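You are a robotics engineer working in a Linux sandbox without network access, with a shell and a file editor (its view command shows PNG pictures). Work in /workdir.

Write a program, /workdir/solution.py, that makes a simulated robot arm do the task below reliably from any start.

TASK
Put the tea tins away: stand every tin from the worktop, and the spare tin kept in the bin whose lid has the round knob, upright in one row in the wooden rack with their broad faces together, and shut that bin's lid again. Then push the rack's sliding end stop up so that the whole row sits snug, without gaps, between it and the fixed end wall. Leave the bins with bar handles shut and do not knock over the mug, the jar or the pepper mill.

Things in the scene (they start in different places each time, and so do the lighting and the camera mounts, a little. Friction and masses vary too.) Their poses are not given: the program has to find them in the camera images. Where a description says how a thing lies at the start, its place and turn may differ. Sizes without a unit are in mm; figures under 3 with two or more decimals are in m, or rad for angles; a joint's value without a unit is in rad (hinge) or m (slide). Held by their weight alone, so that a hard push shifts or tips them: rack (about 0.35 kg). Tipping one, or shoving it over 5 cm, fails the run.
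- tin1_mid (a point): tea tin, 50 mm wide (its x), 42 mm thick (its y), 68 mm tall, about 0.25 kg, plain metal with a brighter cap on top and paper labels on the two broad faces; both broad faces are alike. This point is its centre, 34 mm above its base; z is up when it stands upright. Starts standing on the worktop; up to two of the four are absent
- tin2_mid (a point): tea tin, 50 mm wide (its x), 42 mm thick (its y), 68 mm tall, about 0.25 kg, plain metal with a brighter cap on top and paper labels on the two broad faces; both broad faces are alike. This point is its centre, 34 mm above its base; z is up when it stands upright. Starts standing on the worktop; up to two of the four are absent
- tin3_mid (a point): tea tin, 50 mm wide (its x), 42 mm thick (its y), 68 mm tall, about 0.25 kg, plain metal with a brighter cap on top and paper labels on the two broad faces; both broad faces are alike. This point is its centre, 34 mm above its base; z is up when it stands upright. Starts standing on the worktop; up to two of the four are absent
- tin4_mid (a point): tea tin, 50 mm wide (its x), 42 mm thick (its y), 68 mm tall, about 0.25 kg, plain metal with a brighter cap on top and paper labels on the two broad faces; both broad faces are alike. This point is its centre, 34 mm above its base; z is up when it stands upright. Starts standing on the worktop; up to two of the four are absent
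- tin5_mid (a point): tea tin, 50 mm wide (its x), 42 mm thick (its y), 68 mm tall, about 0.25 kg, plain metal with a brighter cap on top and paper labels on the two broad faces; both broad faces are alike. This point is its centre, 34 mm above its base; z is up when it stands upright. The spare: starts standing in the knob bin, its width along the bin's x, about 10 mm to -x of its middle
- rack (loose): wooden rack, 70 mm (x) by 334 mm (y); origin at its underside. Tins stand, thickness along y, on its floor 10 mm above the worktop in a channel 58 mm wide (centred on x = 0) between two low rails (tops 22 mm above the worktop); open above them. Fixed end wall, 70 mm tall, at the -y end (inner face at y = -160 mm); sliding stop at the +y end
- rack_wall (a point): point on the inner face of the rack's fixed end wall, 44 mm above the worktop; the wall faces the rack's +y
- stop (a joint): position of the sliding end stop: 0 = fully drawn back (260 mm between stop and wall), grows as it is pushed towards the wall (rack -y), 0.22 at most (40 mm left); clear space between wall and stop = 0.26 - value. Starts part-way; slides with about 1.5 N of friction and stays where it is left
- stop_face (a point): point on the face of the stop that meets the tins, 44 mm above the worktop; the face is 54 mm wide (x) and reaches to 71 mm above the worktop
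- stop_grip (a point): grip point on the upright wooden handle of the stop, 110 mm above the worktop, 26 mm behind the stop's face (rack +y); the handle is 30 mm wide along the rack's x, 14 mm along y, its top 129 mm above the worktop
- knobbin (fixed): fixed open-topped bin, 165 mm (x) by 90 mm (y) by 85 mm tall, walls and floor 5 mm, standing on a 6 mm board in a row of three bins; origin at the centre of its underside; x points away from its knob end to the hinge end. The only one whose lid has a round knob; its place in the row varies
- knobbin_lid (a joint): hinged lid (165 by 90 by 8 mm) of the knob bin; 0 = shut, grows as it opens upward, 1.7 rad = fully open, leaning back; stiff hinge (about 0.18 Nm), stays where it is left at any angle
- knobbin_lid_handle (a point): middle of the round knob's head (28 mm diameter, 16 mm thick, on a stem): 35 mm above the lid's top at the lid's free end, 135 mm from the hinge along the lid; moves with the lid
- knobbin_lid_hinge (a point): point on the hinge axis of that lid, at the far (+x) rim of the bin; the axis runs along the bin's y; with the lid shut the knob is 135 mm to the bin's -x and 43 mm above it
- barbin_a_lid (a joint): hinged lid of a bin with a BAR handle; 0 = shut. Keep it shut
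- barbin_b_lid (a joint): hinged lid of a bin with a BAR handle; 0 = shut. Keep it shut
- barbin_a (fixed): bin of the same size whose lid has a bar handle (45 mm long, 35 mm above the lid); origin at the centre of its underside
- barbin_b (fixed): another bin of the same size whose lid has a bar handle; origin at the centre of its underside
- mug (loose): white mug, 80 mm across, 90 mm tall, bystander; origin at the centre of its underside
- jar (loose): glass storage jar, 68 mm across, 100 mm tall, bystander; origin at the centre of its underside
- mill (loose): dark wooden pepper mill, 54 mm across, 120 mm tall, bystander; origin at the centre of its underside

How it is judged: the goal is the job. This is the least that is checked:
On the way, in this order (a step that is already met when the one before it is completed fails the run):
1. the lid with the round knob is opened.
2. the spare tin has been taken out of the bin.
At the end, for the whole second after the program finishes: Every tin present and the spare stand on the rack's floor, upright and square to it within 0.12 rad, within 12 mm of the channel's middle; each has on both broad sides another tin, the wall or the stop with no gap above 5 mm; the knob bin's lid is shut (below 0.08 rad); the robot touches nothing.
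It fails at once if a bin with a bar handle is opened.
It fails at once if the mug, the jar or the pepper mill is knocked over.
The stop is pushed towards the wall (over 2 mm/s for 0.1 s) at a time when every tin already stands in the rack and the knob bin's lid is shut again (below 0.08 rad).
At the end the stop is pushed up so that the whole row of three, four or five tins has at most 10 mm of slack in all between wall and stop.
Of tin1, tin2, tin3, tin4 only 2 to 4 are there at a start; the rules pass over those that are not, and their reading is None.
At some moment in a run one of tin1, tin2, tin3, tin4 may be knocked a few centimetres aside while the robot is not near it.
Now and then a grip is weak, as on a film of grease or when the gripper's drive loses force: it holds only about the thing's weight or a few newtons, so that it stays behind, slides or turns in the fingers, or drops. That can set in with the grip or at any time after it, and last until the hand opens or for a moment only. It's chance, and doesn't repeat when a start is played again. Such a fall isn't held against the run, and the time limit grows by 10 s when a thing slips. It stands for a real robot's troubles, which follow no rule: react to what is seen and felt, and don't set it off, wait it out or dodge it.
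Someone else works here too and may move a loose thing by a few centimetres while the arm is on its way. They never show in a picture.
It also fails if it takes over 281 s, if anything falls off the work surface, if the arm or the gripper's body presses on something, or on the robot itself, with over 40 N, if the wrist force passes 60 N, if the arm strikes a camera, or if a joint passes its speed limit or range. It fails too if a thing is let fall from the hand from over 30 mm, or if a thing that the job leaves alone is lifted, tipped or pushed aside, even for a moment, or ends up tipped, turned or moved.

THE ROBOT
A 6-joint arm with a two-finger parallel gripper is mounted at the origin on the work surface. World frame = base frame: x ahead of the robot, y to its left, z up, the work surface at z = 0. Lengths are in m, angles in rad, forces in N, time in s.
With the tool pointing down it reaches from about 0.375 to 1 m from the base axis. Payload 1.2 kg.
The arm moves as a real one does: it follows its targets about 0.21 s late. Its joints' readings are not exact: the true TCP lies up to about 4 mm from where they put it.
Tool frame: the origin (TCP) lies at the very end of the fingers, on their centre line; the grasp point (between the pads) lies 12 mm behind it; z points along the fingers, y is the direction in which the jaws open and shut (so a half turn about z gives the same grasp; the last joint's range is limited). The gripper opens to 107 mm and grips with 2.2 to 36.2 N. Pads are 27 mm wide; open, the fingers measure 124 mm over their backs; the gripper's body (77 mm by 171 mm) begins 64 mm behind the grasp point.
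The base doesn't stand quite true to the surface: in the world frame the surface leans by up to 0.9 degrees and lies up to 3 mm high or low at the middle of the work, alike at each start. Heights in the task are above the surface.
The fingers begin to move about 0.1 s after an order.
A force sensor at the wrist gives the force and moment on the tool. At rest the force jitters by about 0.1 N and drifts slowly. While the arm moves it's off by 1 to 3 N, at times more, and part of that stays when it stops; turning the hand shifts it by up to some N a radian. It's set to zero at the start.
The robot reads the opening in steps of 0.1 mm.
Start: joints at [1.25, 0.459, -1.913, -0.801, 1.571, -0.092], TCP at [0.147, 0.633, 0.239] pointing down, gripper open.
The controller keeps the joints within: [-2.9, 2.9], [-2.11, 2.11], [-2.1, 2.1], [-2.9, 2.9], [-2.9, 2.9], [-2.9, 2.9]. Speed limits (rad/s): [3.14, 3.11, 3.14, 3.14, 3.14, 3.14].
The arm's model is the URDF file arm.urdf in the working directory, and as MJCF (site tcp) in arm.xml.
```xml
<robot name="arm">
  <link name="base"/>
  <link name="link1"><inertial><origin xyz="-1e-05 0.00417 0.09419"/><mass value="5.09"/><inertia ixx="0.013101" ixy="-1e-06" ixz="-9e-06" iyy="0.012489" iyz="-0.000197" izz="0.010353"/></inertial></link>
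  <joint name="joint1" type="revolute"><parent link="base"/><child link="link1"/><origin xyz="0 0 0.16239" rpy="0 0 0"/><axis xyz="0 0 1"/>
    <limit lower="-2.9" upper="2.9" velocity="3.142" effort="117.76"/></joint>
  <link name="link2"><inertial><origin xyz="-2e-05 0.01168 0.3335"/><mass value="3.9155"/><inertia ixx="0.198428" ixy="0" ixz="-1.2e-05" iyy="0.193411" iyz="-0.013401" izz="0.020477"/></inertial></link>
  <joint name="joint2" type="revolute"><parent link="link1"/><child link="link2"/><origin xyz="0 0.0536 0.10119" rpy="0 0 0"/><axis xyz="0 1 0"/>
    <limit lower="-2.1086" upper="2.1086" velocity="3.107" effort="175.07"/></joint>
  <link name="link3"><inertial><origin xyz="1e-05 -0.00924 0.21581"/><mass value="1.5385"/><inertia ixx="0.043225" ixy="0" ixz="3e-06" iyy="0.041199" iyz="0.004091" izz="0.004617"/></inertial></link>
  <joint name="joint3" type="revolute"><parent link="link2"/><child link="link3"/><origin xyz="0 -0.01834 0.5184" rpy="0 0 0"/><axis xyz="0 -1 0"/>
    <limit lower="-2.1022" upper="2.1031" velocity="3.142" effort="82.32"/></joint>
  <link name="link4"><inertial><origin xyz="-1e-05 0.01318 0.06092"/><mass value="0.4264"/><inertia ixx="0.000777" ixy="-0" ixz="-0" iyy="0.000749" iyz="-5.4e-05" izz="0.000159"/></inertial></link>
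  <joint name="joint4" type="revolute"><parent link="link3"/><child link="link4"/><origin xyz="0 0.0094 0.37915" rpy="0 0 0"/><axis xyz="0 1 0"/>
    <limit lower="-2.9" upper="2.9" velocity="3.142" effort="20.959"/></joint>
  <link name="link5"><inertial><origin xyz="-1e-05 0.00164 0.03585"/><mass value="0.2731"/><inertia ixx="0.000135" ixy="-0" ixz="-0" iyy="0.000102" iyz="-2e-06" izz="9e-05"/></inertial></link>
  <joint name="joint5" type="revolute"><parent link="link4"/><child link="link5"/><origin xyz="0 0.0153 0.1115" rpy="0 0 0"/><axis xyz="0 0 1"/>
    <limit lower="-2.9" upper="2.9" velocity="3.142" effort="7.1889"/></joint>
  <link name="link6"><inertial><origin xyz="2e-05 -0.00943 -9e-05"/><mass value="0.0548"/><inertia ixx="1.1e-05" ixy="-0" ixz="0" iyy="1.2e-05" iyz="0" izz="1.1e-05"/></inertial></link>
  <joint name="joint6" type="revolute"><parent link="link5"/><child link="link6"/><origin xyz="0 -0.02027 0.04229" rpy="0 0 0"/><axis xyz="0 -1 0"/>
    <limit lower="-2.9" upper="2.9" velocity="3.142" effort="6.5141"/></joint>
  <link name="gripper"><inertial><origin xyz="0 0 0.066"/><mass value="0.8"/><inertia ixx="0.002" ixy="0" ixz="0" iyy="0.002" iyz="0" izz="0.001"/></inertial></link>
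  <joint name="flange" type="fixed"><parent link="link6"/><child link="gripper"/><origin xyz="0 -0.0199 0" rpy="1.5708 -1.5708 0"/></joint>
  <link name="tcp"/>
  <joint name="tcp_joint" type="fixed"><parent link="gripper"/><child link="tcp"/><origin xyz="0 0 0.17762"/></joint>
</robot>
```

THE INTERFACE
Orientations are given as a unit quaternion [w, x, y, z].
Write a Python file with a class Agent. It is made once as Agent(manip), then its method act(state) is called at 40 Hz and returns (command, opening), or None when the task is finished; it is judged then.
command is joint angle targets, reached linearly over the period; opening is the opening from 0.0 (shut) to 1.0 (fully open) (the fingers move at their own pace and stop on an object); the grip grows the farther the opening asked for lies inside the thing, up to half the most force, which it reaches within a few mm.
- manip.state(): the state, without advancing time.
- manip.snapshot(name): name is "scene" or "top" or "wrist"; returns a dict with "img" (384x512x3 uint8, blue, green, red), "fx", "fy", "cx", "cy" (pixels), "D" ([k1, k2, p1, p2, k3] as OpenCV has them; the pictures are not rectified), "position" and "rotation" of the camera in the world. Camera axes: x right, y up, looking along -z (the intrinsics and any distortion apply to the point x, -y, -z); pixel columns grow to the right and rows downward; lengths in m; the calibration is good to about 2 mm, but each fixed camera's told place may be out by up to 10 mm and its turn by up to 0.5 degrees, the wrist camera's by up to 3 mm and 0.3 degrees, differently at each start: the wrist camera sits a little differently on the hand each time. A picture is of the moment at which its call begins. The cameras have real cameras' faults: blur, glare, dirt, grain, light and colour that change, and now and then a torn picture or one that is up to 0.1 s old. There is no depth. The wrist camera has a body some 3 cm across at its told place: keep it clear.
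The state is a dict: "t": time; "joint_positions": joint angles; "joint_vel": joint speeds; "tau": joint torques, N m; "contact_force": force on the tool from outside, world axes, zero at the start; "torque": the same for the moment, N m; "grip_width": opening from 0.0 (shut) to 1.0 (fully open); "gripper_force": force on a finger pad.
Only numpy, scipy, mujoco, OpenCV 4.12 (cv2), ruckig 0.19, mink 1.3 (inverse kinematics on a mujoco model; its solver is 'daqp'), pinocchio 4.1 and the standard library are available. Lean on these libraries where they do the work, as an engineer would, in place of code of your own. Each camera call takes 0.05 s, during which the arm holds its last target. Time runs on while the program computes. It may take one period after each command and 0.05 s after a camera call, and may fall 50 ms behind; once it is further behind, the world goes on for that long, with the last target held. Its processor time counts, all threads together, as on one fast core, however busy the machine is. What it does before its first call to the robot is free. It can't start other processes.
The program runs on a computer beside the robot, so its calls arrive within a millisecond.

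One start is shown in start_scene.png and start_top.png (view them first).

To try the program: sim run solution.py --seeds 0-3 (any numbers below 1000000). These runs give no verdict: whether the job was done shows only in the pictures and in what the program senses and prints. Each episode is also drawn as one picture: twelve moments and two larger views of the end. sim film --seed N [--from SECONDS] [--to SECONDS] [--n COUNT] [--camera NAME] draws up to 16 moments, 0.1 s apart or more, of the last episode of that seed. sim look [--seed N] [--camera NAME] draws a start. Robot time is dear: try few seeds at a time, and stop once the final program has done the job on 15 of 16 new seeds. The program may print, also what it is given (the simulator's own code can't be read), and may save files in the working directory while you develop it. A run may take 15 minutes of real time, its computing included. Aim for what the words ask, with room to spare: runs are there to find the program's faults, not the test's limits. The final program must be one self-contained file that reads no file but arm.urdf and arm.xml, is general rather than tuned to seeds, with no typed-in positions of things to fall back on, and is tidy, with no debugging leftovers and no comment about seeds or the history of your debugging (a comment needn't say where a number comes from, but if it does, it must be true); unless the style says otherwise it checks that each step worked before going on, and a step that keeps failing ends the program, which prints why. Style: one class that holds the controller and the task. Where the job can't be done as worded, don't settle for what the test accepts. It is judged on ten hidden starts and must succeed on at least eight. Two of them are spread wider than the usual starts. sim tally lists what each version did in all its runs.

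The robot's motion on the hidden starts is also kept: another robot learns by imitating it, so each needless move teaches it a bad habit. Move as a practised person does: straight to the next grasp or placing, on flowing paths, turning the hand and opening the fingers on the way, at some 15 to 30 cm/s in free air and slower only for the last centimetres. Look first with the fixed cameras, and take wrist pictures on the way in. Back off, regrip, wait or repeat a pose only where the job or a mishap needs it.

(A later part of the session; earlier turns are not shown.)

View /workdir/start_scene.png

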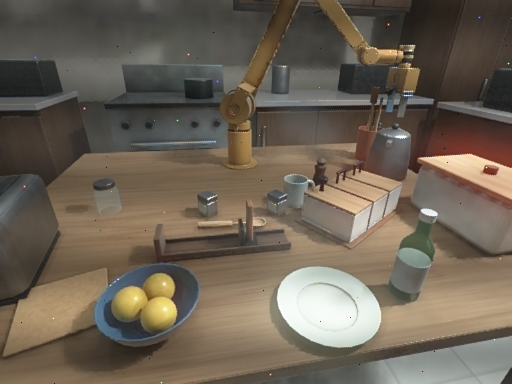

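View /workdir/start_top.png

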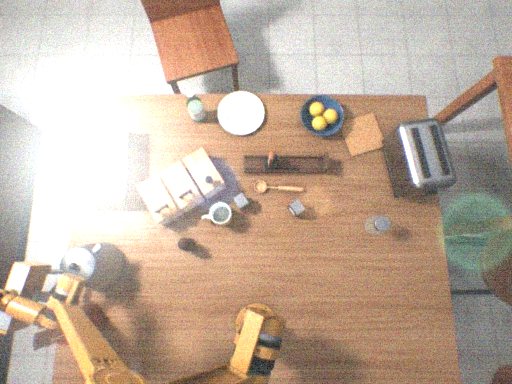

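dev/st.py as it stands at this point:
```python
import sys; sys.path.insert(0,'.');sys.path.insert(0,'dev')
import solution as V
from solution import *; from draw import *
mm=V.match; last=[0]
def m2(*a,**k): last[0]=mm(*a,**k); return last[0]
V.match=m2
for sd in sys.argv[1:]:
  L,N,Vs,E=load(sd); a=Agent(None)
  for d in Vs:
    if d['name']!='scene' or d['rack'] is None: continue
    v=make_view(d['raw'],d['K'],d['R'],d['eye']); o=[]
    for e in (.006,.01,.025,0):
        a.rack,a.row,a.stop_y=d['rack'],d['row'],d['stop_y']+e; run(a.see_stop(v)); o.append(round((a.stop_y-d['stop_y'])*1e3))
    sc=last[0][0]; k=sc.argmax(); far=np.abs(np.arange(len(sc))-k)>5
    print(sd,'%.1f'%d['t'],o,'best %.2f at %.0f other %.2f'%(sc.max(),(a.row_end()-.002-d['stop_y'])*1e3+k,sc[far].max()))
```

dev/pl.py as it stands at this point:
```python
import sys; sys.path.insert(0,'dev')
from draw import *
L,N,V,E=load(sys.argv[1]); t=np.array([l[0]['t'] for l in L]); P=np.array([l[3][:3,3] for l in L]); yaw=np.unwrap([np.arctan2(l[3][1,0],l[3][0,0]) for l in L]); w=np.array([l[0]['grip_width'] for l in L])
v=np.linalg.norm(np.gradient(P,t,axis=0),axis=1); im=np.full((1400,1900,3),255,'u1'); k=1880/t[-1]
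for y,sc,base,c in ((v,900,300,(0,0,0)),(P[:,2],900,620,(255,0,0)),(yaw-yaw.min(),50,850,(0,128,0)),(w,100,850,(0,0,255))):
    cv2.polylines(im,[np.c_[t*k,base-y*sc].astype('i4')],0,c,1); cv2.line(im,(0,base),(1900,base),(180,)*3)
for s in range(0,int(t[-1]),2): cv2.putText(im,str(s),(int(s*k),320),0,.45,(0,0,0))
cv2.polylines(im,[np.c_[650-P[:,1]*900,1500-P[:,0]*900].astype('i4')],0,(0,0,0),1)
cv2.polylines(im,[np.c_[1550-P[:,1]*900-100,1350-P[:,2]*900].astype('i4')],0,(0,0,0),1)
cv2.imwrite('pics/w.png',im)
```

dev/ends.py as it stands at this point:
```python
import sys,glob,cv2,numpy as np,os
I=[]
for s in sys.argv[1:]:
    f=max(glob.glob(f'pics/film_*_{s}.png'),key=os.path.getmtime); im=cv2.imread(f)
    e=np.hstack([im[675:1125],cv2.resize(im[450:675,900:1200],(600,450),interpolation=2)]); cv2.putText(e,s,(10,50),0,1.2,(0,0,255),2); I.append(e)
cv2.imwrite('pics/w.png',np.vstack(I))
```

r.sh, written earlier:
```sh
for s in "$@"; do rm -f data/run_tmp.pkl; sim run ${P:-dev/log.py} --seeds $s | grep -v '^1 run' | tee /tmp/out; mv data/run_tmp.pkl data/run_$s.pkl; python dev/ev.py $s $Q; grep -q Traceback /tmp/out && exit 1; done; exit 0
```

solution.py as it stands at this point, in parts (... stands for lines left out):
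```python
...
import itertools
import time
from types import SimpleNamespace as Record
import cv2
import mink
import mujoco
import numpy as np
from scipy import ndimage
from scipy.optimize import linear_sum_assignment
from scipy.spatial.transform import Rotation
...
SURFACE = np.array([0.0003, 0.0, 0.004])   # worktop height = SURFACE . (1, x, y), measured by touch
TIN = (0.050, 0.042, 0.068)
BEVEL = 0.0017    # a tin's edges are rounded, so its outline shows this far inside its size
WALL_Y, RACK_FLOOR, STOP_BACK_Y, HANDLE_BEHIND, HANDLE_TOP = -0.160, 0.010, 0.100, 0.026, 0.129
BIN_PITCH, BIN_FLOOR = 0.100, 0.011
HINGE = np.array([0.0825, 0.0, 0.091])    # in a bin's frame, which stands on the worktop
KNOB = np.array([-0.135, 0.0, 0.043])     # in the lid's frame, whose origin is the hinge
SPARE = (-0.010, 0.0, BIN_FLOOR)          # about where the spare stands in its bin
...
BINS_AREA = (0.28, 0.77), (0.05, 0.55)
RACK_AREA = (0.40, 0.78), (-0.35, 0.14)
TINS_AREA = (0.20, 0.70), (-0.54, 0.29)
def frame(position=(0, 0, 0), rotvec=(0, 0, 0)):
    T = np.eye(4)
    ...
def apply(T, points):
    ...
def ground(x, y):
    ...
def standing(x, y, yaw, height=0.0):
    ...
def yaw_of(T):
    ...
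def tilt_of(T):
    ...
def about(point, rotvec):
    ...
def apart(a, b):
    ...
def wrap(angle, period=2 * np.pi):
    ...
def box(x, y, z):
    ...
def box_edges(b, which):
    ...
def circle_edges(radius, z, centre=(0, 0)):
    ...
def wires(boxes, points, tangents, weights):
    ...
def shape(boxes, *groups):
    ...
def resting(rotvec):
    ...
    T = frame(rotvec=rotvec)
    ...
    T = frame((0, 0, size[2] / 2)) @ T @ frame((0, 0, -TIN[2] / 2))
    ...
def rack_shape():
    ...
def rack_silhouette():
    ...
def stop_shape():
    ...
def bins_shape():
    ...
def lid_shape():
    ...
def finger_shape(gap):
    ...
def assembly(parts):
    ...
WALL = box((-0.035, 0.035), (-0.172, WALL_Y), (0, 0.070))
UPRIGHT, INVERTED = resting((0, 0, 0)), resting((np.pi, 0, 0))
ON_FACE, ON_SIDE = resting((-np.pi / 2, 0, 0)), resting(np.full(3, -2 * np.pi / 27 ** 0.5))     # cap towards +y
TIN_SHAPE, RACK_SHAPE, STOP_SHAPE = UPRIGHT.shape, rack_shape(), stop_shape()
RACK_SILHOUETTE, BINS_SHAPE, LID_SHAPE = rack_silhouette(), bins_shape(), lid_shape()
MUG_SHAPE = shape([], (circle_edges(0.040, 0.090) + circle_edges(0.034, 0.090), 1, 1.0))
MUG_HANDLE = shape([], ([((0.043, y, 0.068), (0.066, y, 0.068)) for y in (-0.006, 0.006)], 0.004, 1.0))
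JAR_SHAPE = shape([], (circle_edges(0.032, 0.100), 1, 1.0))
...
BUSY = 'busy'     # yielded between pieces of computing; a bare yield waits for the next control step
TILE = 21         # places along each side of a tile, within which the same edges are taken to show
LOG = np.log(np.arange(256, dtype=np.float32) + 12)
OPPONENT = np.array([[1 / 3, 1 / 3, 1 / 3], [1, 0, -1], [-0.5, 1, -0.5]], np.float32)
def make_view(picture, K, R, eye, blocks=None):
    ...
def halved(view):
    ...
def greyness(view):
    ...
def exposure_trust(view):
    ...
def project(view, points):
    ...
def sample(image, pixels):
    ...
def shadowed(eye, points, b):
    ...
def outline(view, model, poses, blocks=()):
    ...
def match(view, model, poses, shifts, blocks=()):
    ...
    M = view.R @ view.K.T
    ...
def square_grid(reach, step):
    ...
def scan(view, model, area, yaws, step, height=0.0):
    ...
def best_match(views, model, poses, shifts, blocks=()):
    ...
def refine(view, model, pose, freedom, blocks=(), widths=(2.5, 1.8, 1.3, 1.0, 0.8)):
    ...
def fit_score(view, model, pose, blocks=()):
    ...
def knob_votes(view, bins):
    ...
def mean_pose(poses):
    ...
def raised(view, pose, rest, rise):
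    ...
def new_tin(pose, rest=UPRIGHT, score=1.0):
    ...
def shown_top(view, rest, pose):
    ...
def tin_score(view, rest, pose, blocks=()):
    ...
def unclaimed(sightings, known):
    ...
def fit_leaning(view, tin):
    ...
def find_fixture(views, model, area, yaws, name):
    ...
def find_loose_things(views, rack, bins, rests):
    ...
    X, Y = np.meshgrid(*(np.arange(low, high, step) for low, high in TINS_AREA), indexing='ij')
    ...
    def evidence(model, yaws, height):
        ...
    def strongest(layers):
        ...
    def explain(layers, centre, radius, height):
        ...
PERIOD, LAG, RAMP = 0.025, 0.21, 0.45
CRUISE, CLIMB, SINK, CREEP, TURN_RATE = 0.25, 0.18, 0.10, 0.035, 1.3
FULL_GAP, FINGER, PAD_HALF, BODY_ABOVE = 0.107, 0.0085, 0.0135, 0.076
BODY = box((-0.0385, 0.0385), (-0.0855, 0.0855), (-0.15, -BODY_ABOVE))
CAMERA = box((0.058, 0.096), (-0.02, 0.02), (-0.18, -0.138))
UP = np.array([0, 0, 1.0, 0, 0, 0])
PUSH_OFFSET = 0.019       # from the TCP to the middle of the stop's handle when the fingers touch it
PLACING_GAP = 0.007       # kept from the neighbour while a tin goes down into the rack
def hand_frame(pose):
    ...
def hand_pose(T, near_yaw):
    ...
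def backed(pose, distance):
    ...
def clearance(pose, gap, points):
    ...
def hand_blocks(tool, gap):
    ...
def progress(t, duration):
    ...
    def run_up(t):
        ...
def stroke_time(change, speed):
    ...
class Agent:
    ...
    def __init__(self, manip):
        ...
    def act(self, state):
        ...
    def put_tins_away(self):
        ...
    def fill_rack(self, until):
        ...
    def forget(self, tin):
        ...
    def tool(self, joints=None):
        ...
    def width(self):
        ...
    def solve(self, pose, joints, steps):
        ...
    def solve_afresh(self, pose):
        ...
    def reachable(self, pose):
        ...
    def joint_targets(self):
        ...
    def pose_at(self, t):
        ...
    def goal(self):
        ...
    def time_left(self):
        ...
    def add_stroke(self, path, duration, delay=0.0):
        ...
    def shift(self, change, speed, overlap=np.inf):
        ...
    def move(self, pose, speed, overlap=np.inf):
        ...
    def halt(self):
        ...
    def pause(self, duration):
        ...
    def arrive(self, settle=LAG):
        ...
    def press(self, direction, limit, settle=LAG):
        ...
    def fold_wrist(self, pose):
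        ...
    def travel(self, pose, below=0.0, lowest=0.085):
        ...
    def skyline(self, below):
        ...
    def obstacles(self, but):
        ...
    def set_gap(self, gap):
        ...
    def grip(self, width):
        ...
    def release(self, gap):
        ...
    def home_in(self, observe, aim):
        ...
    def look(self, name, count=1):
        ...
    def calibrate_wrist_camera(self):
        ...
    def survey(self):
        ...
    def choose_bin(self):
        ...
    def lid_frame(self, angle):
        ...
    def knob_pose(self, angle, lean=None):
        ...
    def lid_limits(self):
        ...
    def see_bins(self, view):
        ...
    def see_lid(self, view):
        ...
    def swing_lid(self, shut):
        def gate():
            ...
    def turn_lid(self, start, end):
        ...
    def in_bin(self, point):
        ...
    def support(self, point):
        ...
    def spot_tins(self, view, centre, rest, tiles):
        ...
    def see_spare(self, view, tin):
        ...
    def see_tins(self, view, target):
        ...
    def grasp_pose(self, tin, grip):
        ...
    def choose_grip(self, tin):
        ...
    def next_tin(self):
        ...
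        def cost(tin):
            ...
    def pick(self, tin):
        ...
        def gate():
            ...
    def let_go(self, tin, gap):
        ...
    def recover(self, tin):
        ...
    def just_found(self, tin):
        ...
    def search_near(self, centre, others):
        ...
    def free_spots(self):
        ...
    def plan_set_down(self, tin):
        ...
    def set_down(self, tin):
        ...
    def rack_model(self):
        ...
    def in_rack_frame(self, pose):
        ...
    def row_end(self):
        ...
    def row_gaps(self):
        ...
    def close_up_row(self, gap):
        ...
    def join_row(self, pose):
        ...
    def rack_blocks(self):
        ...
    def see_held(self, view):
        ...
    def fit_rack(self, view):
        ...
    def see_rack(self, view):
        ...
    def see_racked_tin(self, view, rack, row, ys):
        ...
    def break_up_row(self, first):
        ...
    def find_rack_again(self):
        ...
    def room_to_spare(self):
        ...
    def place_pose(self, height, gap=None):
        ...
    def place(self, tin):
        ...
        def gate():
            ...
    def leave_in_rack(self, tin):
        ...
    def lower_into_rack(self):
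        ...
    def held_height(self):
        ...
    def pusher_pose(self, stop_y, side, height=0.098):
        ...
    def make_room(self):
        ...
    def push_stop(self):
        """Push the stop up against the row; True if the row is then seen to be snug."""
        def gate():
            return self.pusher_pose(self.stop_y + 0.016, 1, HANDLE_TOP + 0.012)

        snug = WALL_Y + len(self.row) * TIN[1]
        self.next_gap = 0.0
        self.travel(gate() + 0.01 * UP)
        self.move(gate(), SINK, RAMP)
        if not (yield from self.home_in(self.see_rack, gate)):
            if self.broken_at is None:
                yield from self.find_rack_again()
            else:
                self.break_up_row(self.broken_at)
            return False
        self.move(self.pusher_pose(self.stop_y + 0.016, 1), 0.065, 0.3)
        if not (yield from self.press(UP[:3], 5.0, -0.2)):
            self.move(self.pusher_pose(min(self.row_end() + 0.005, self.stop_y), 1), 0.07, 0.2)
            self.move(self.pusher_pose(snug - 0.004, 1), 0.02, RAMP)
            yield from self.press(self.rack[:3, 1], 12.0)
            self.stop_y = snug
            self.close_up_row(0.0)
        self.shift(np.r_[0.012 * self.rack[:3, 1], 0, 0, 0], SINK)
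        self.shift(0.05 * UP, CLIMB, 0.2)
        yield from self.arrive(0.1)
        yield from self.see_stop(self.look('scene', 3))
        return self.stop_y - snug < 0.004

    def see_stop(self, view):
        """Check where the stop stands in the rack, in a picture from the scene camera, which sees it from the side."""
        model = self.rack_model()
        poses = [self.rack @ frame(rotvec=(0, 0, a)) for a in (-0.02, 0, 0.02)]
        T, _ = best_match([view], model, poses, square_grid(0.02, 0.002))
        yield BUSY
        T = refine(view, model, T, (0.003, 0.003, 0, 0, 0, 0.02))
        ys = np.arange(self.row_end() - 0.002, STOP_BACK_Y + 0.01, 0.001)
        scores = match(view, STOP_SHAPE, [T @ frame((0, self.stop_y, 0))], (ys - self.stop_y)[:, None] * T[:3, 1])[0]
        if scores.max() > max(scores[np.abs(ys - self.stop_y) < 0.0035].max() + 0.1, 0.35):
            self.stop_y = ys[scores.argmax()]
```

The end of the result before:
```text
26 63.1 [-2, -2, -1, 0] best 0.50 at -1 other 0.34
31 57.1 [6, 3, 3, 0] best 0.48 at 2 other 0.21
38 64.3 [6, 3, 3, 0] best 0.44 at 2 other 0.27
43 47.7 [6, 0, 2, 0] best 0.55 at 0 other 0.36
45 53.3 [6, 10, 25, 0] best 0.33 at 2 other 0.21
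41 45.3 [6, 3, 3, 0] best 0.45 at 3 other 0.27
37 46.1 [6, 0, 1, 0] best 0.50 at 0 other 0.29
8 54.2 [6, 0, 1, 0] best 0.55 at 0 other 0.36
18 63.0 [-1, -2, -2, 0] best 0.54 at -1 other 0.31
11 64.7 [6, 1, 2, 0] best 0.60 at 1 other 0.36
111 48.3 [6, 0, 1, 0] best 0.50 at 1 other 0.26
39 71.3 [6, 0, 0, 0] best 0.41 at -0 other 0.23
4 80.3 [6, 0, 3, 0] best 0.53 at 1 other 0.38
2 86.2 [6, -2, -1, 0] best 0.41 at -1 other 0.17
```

```bash
cd /workdir; export OPENBLAS_NUM_THREADS=1; sed -i 's/< 0.0035\].max() + 0.1, 0.35):/< 0.0025].max() + 0.1, 0.3):/; s/return self.stop_y - snug < 0.004/return self.stop_y - snug < 0.005/' solution.py; python dev/st.py 31 38 45 41 8 4; Q=1 bash dev/r.sh 111 25 | cut -c1-170; python dev/pl.py 25
```

View /workdir/pics/w.png

```text
31 57.1 [6, 3, 3, 0] best 0.48 at 2 other 0.21
38 64.3 [6, 3, 3, 0] best 0.44 at 2 other 0.27
45 53.3 [6, 3, 3, 0] best 0.33 at 2 other 0.21
41 45.3 [6, 3, 3, 0] best 0.45 at 3 other 0.27
8 54.2 [0, 0, 1, 0] best 0.55 at 0 other 0.36
4 80.3 [6, 0, 3, 0] best 0.53 at 1 other 0.38
seed 111: ran (51.4 s, 0.25 s of it while the program computed)
  peaks (forces smoothed over 0.04 s; joint_speed as a share of its limit): {'wrist_N': 9.6, 'joint_speed': 0.42}; upsets: ['tin1 knocked at 12.8 s']
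  printed:
    Done: 3 tins stand snug in the rack and the lid is shut.
    CHECK n 3 x [-0.8 -0.  -0.4] gaps [ 0.7  1.1  0.2 -0.5] yaw [0. 0. 0.] s [0.96 0.96 0.96] slack 1.5 lid 0.000
seed 111 drawn, picture: /workdir/pics/film_100_111.png
    48.77 end
    cpu [0.03, 0.037, 0.048, 0.071]
seed 25: ran (65.65 s, 0.15 s of it while the program computed)
  peaks (forces smoothed over 0.04 s; joint_speed as a share of its limit): {'wrist_N': 12.05, 'joint_speed': 0.51}
  printed:
    Done: 5 tins stand snug in the rack and the lid is shut.
    CHECK n 5 x [ 0.6 -0.  -0.   1.6  3.3] gaps [ 1.8  0.1 -0.2 -0.2  0.4 -1.9] yaw [ 0.01 -0.    0.01 -0.    0.  ] s [0.96 0.97 0.95 0.95 0.95] slack 0.0 lid 0.000
seed 25 drawn, picture: /workdir/pics/film_101_25.png
    62.80 end
    cpu [0.033, 0.038, 0.048, 0.083]
```

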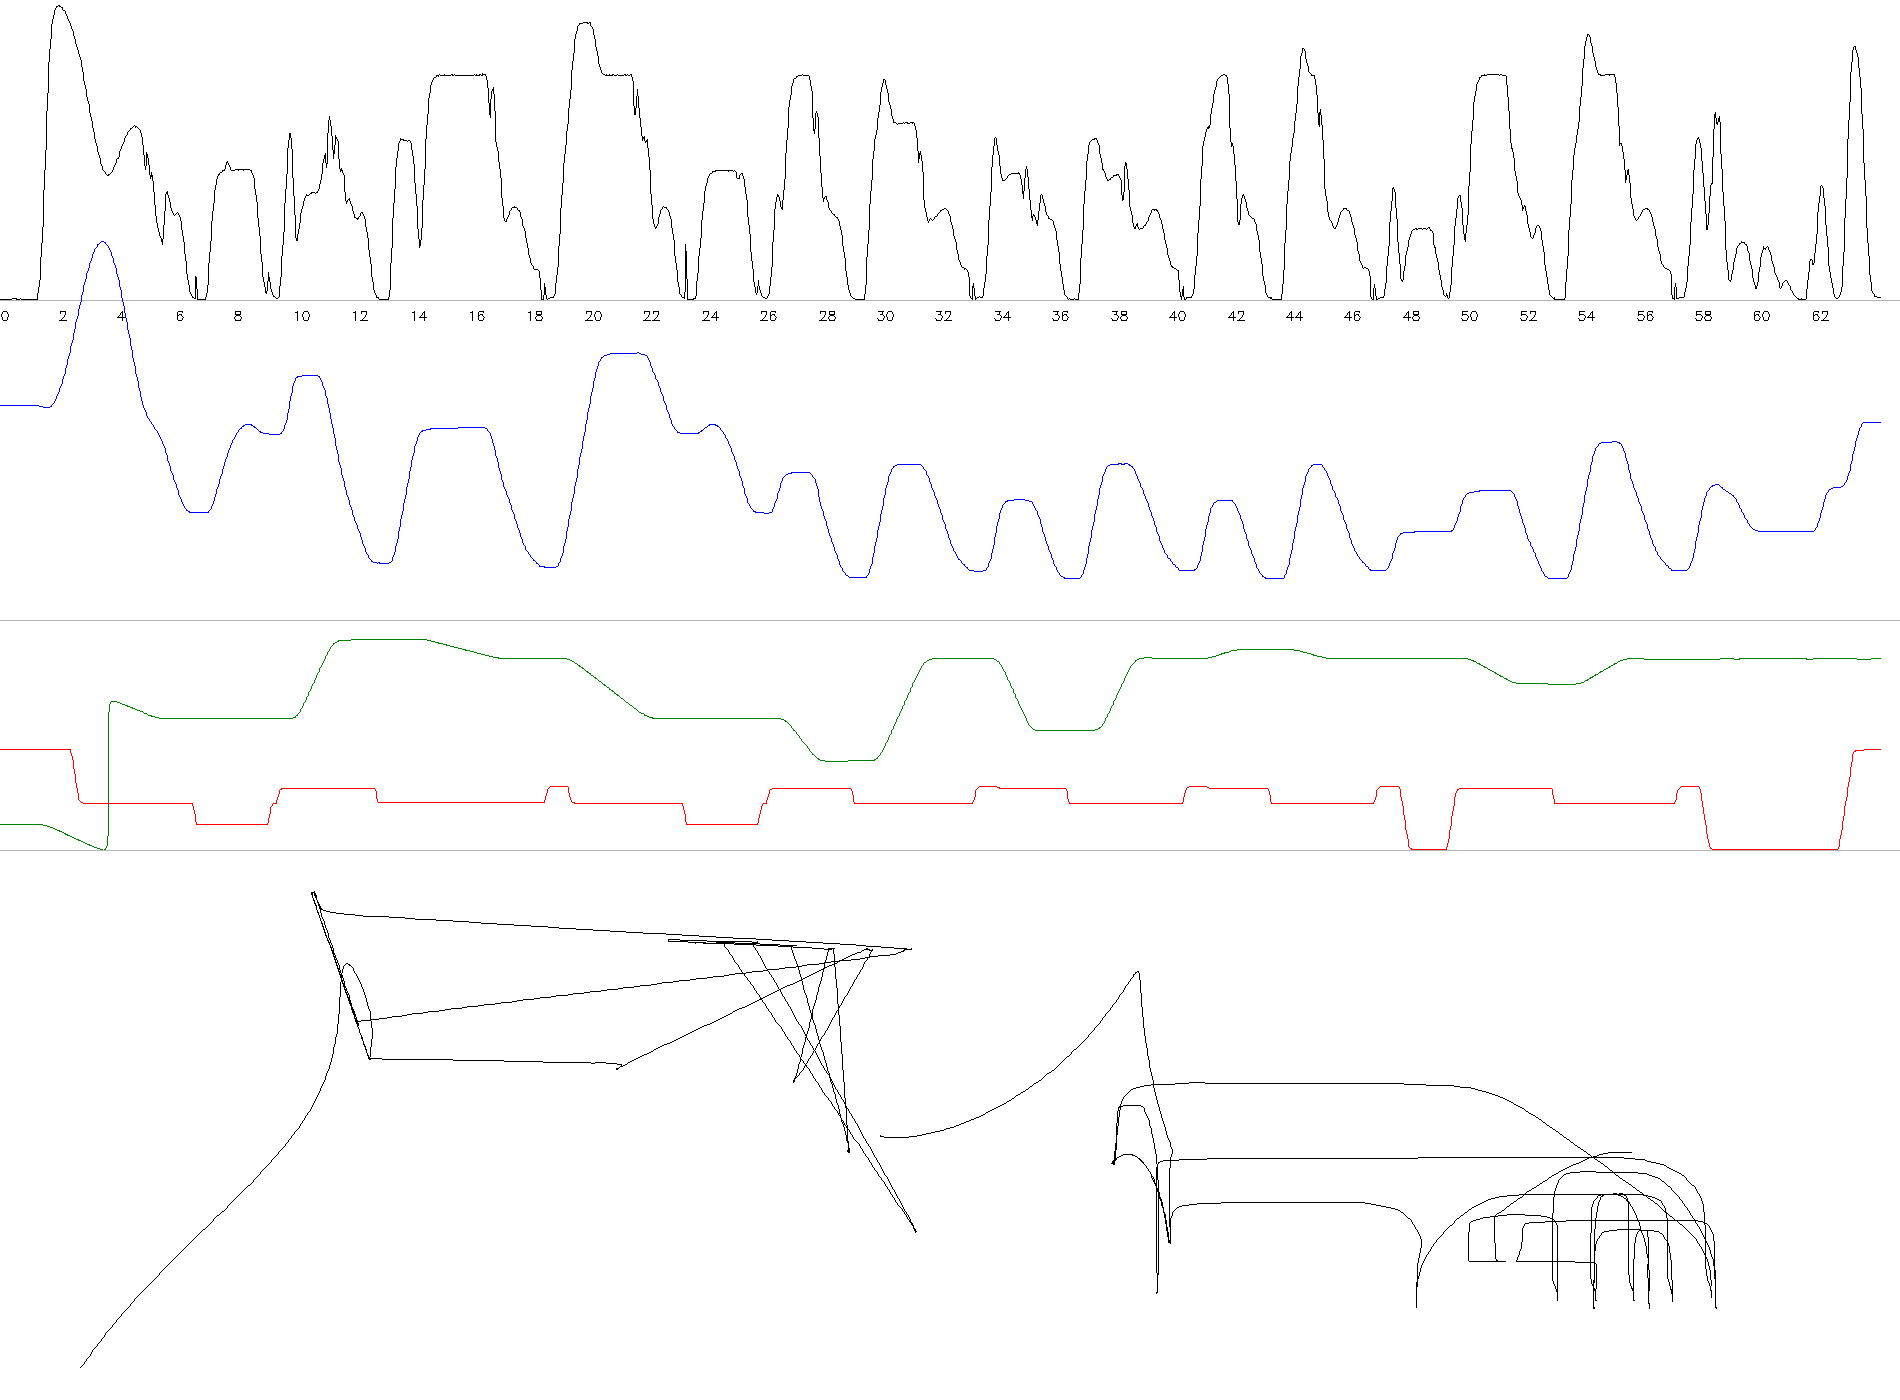

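```bash
cd /workdir; export OPENBLAS_NUM_THREADS=1; sed -i 's/< 0.0025\].max() + 0.1, 0.3):/< 0.0025].max(initial=0) + 0.1, 0.3):/' solution.py; cat > dev/force.py <<'E'
exec(open('/workdir/dev/drop.py').read())
Dropper=Agent
class Agent(Dropper):
    blind=True
    def place_pose(s,h,gap=None):
        if len(s.row)==1: gap=.02
        return super().place_pose(h,gap)
    def join_row(s,pose):
        T=s.in_rack_frame(pose)
        if len(s.row)==1 and abs(T[0,3])<.007 and T[1,3]<0: s.row.append(frame((0,-.096,RACK_FLOOR))); return True
        return super().join_row(pose)
    def search_near(s,c,o):
        if s.blind and s.n>=4: s.blind=False; return None
        return (yield from super().search_near(c,o))
E
echo '{4:1.1}' > dev/drops; P=dev/force.py bash dev/r.sh 29 | cut -c1-170 | grep -v -E 'home_in.*True|press'
```

```text
seed 29: ran (87.7 s, 0.23 s of it while the program computed)
  peaks (forces smoothed over 0.04 s; joint_speed as a share of its limit): {'wrist_N': 24.35, 'joint_speed': 0.46}; upsets: ['tin2 knocked at 23.6 s']
  printed:
    A tin slipped from the fingers at 45.4 s.
    Done: 5 tins stand snug in the rack and the lid is shut.
    CHECK n 5 x [-0.8 -0.8  0.   0.3  1.5] gaps [ 1.  -0.1 -0.1  0.2 -0.  -4. ] yaw [ 0.01 -0.    0.01  0.01  0.  ] s [0.88 0.87 0.88 0.9  0.89] slack -3.0 lid 0.000
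seed 29 drawn, picture: /workdir/pics/film_102_29.png
    9.32 swing_lid 6.92s None 1.67
    13.10 pick 3.78s True ({'crosswise': False, 'width': 0.05, 'lean': 0.0, 'depth': 0.022, 'margin': 0.008, 'slide': 0}, ([0.05 , 0.042, 0.068]))
    17.88 lower_into_rack 1.65s True ('base', ([ 1.000e-01, -1.384e+02,  9.000e+00]), 'held', ([-0.2,  4.2, 50.8]), ([-0.001, -0.084]))
    18.12 place 5.03s None (([   0.5, -138.8]), 'stop', (46.0))
    24.68 swing_lid 6.55s None 0.0
    27.70 pick 3.02s True ({'crosswise': False, 'width': 0.05, 'lean': 0.0, 'depth': 0.022, 'margin': 0.008, 'slide': 0}, ([0.05 , 0.042, 0.068]))
    31.32 lower_into_rack 1.65s True ('base', ([  0. , -75.9,   9.1]), 'held', ([-0.1, -0.4, 46.6]), ([-0.005, -0.004]))
    31.57 place 3.88s None (([  0., -96.]), 'stop', (46.0))
    34.45 pick 2.88s True ({'crosswise': False, 'width': 0.05, 'lean': 0.0, 'depth': 0.022, 'margin': 0.008, 'slide': 0}, ([0.05 , 0.042, 0.068]))
    39.15 lower_into_rack 3.05s True ('base', ([ -0. , -53.4,   9.2]), 'held', ([-0. , -0.5, 46.7]), ([-0.004, -0.005]))
    39.40 place 4.95s None (([  0.3, -53.5]), 'stop', (46.0))
    43.60 pick 4.20s True ({'crosswise': True, 'width': 0.042, 'lean': 0.0, 'depth': 0.022, 'margin': 0.008, 'slide': 0}, ([0.05 , 0.042, 0.068]))
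    54.05 search_near (([0.05 , 0.042, 0.068]), False, np.float32(0.73), ([ 0.413, -0.318,  0.004]), (0.3))
    54.05 recover 8.65s None 
    57.27 pick 3.23s True ({'crosswise': True, 'width': 0.042, 'lean': 0.0, 'depth': 0.022, 'margin': 0.008, 'slide': 0}, ([0.05 , 0.042, 0.068]))
    60.80 set_down 3.52s None 
    62.40 search_near (([0.05 , 0.042, 0.068]), False, np.float32(0.73), ([ 0.289, -0.256, -0.001]), (0.0))
    62.40 recover 1.60s None 
    64.85 pick 2.45s True ({'crosswise': False, 'width': 0.05, 'lean': 0.0, 'depth': 0.022, 'margin': 0.008, 'slide': 0}, ([0.05 , 0.042, 0.068]))
    68.85 lower_into_rack 1.65s True ('base', ([  0. , -11.1,   9. ]), 'held', ([ 0.1, -0.5, 46.7]), ([-0.004, -0.004]))
    69.10 place 4.25s None (([  0.4, -11.3]), 'stop', (46.0))
    71.33 make_room 2.23s None 0.07024218409100652
    75.30 pick 3.97s True ({'crosswise': False, 'width': 0.05, 'lean': 0.0, 'depth': 0.022, 'margin': 0.008, 'slide': 0}, ([0.05 , 0.042, 0.068]))
    79.40 lower_into_rack 1.65s True ('base', ([ 0.1, 31.1,  9.3]), 'held', ([ 3.1, -0.5, 53.7]), ([-0.063, -0.007]))
    79.65 place 4.35s None (([ 1.2, 32.2]), 'stop', (70.2))
    84.85 push_stop 5.20s True 
    84.85 end
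    cpu [0.038, 0.05, 0.052, 0.076]
```

```bash
cd /workdir; awk 'length>120' solution.py; md5sum solution.py; sim run solution.py --seeds 200-203 | grep -v drawn; python dev/ends.py 200 201 202 203
```

View /workdir/pics/w.png

```text
d635a12cf17563c360bc64d9dec1be61  solution.py
seed 200: ran (66.1 s, 0.3 s of it while the program computed)
  peaks (forces smoothed over 0.04 s; joint_speed as a share of its limit): {'wrist_N': 12.17, 'joint_speed': 0.43}
  printed:
    Done: 5 tins stand snug in the rack and the lid is shut.
seed 201: ran (67.52 s, 0.27 s of it while the program computed)
  peaks (forces smoothed over 0.04 s; joint_speed as a share of its limit): {'wrist_N': 10.49, 'joint_speed': 0.46}; upsets: ['tin3 knocked at 10.8 s']
  printed:
    A tin slipped from the fingers at 53.2 s.
    Done: 5 tins stand snug in the rack and the lid is shut.
seed 202: ran (52.85 s, 0.33 s of it while the program computed)
  peaks (forces smoothed over 0.04 s; joint_speed as a share of its limit): {'wrist_N': 10.66, 'joint_speed': 0.53}; upsets: ['tin1 knocked at 33.7 s']
  printed:
    Done: 4 tins stand snug in the rack and the lid is shut.
seed 203: ran (63.36 s, 0.31 s of it while the program computed)
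  peaks (forces smoothed over 0.04 s; joint_speed as a share of its limit): {'wrist_N': 12.6, 'joint_speed': 0.46}; upsets: ['tin4 knocked at 14.7 s', 'tin1 was moved 23 mm at 16.5 s']
  printed:
    Done: 5 tins stand snug in the rack and the lid is shut.
4 run
```

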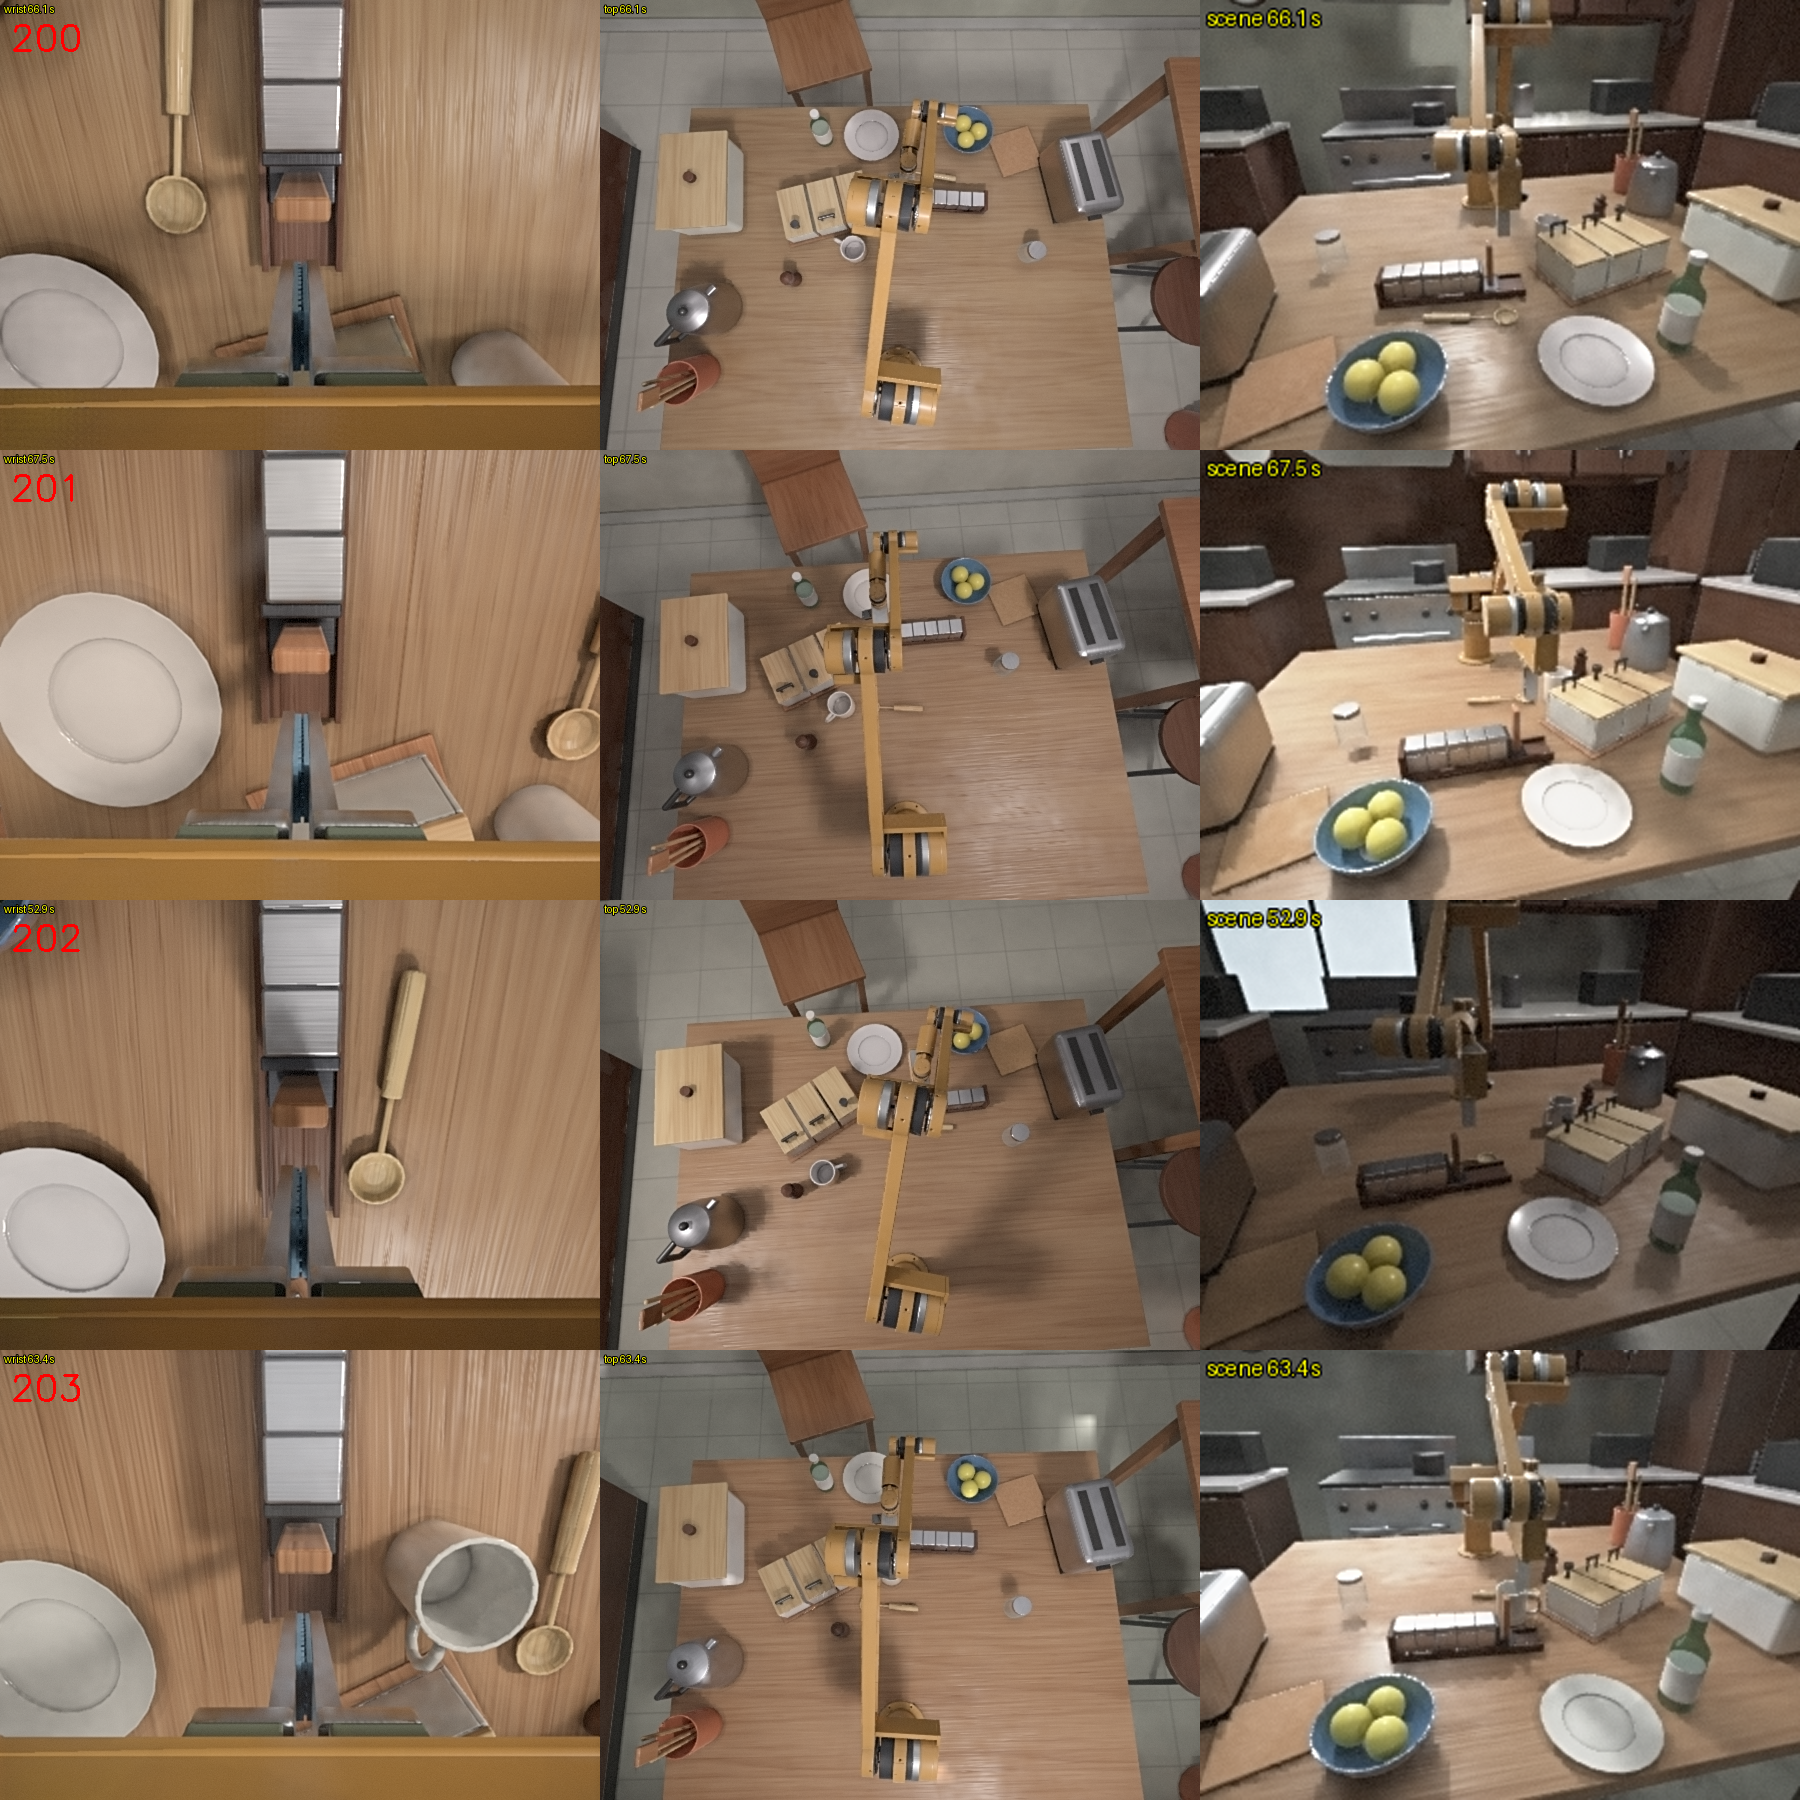

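```bash
cd /workdir; sim run solution.py --seeds 204-207 | grep -v drawn; python dev/ends.py 204 205 206 207
```

View /workdir/pics/w.png

```text
seed 204: ran (49.66 s, 0.21 s of it while the program computed)
  peaks (forces smoothed over 0.04 s; joint_speed as a share of its limit): {'wrist_N': 10.34, 'joint_speed': 0.49}; upsets: ['tin1 knocked at 23.8 s']
  printed:
    Done: 3 tins stand snug in the rack and the lid is shut.
seed 205: ran (57.56 s, 0.21 s of it while the program computed)
  peaks (forces smoothed over 0.04 s; joint_speed as a share of its limit): {'wrist_N': 10.77, 'joint_speed': 0.52}; upsets: ['tin1 knocked at 13.4 s', 'tin1 was moved 21 mm at 15.5 s']
  printed:
    Done: 4 tins stand snug in the rack and the lid is shut.
seed 206: ran (66.18 s, 0.25 s of it while the program computed)
  peaks (forces smoothed over 0.04 s; joint_speed as a share of its limit): {'wrist_N': 12.09, 'joint_speed': 0.53}; upsets: ['tin1 was moved 22 mm at 17.7 s', 'tin3 knocked at 60.8 s']
  printed:
    Done: 5 tins stand snug in the rack and the lid is shut.
seed 207: ran (51.52 s, 0.27 s of it while the program computed)
  peaks (forces smoothed over 0.04 s; joint_speed as a share of its limit): {'wrist_N': 12.56, 'joint_speed': 0.42}; upsets: ['rack was moved 16 mm at 15.6 s']
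  printed:
    A tin slipped from the fingers at 38.1 s.
    Done: 3 tins stand snug in the rack and the lid is shut.
4 run
```

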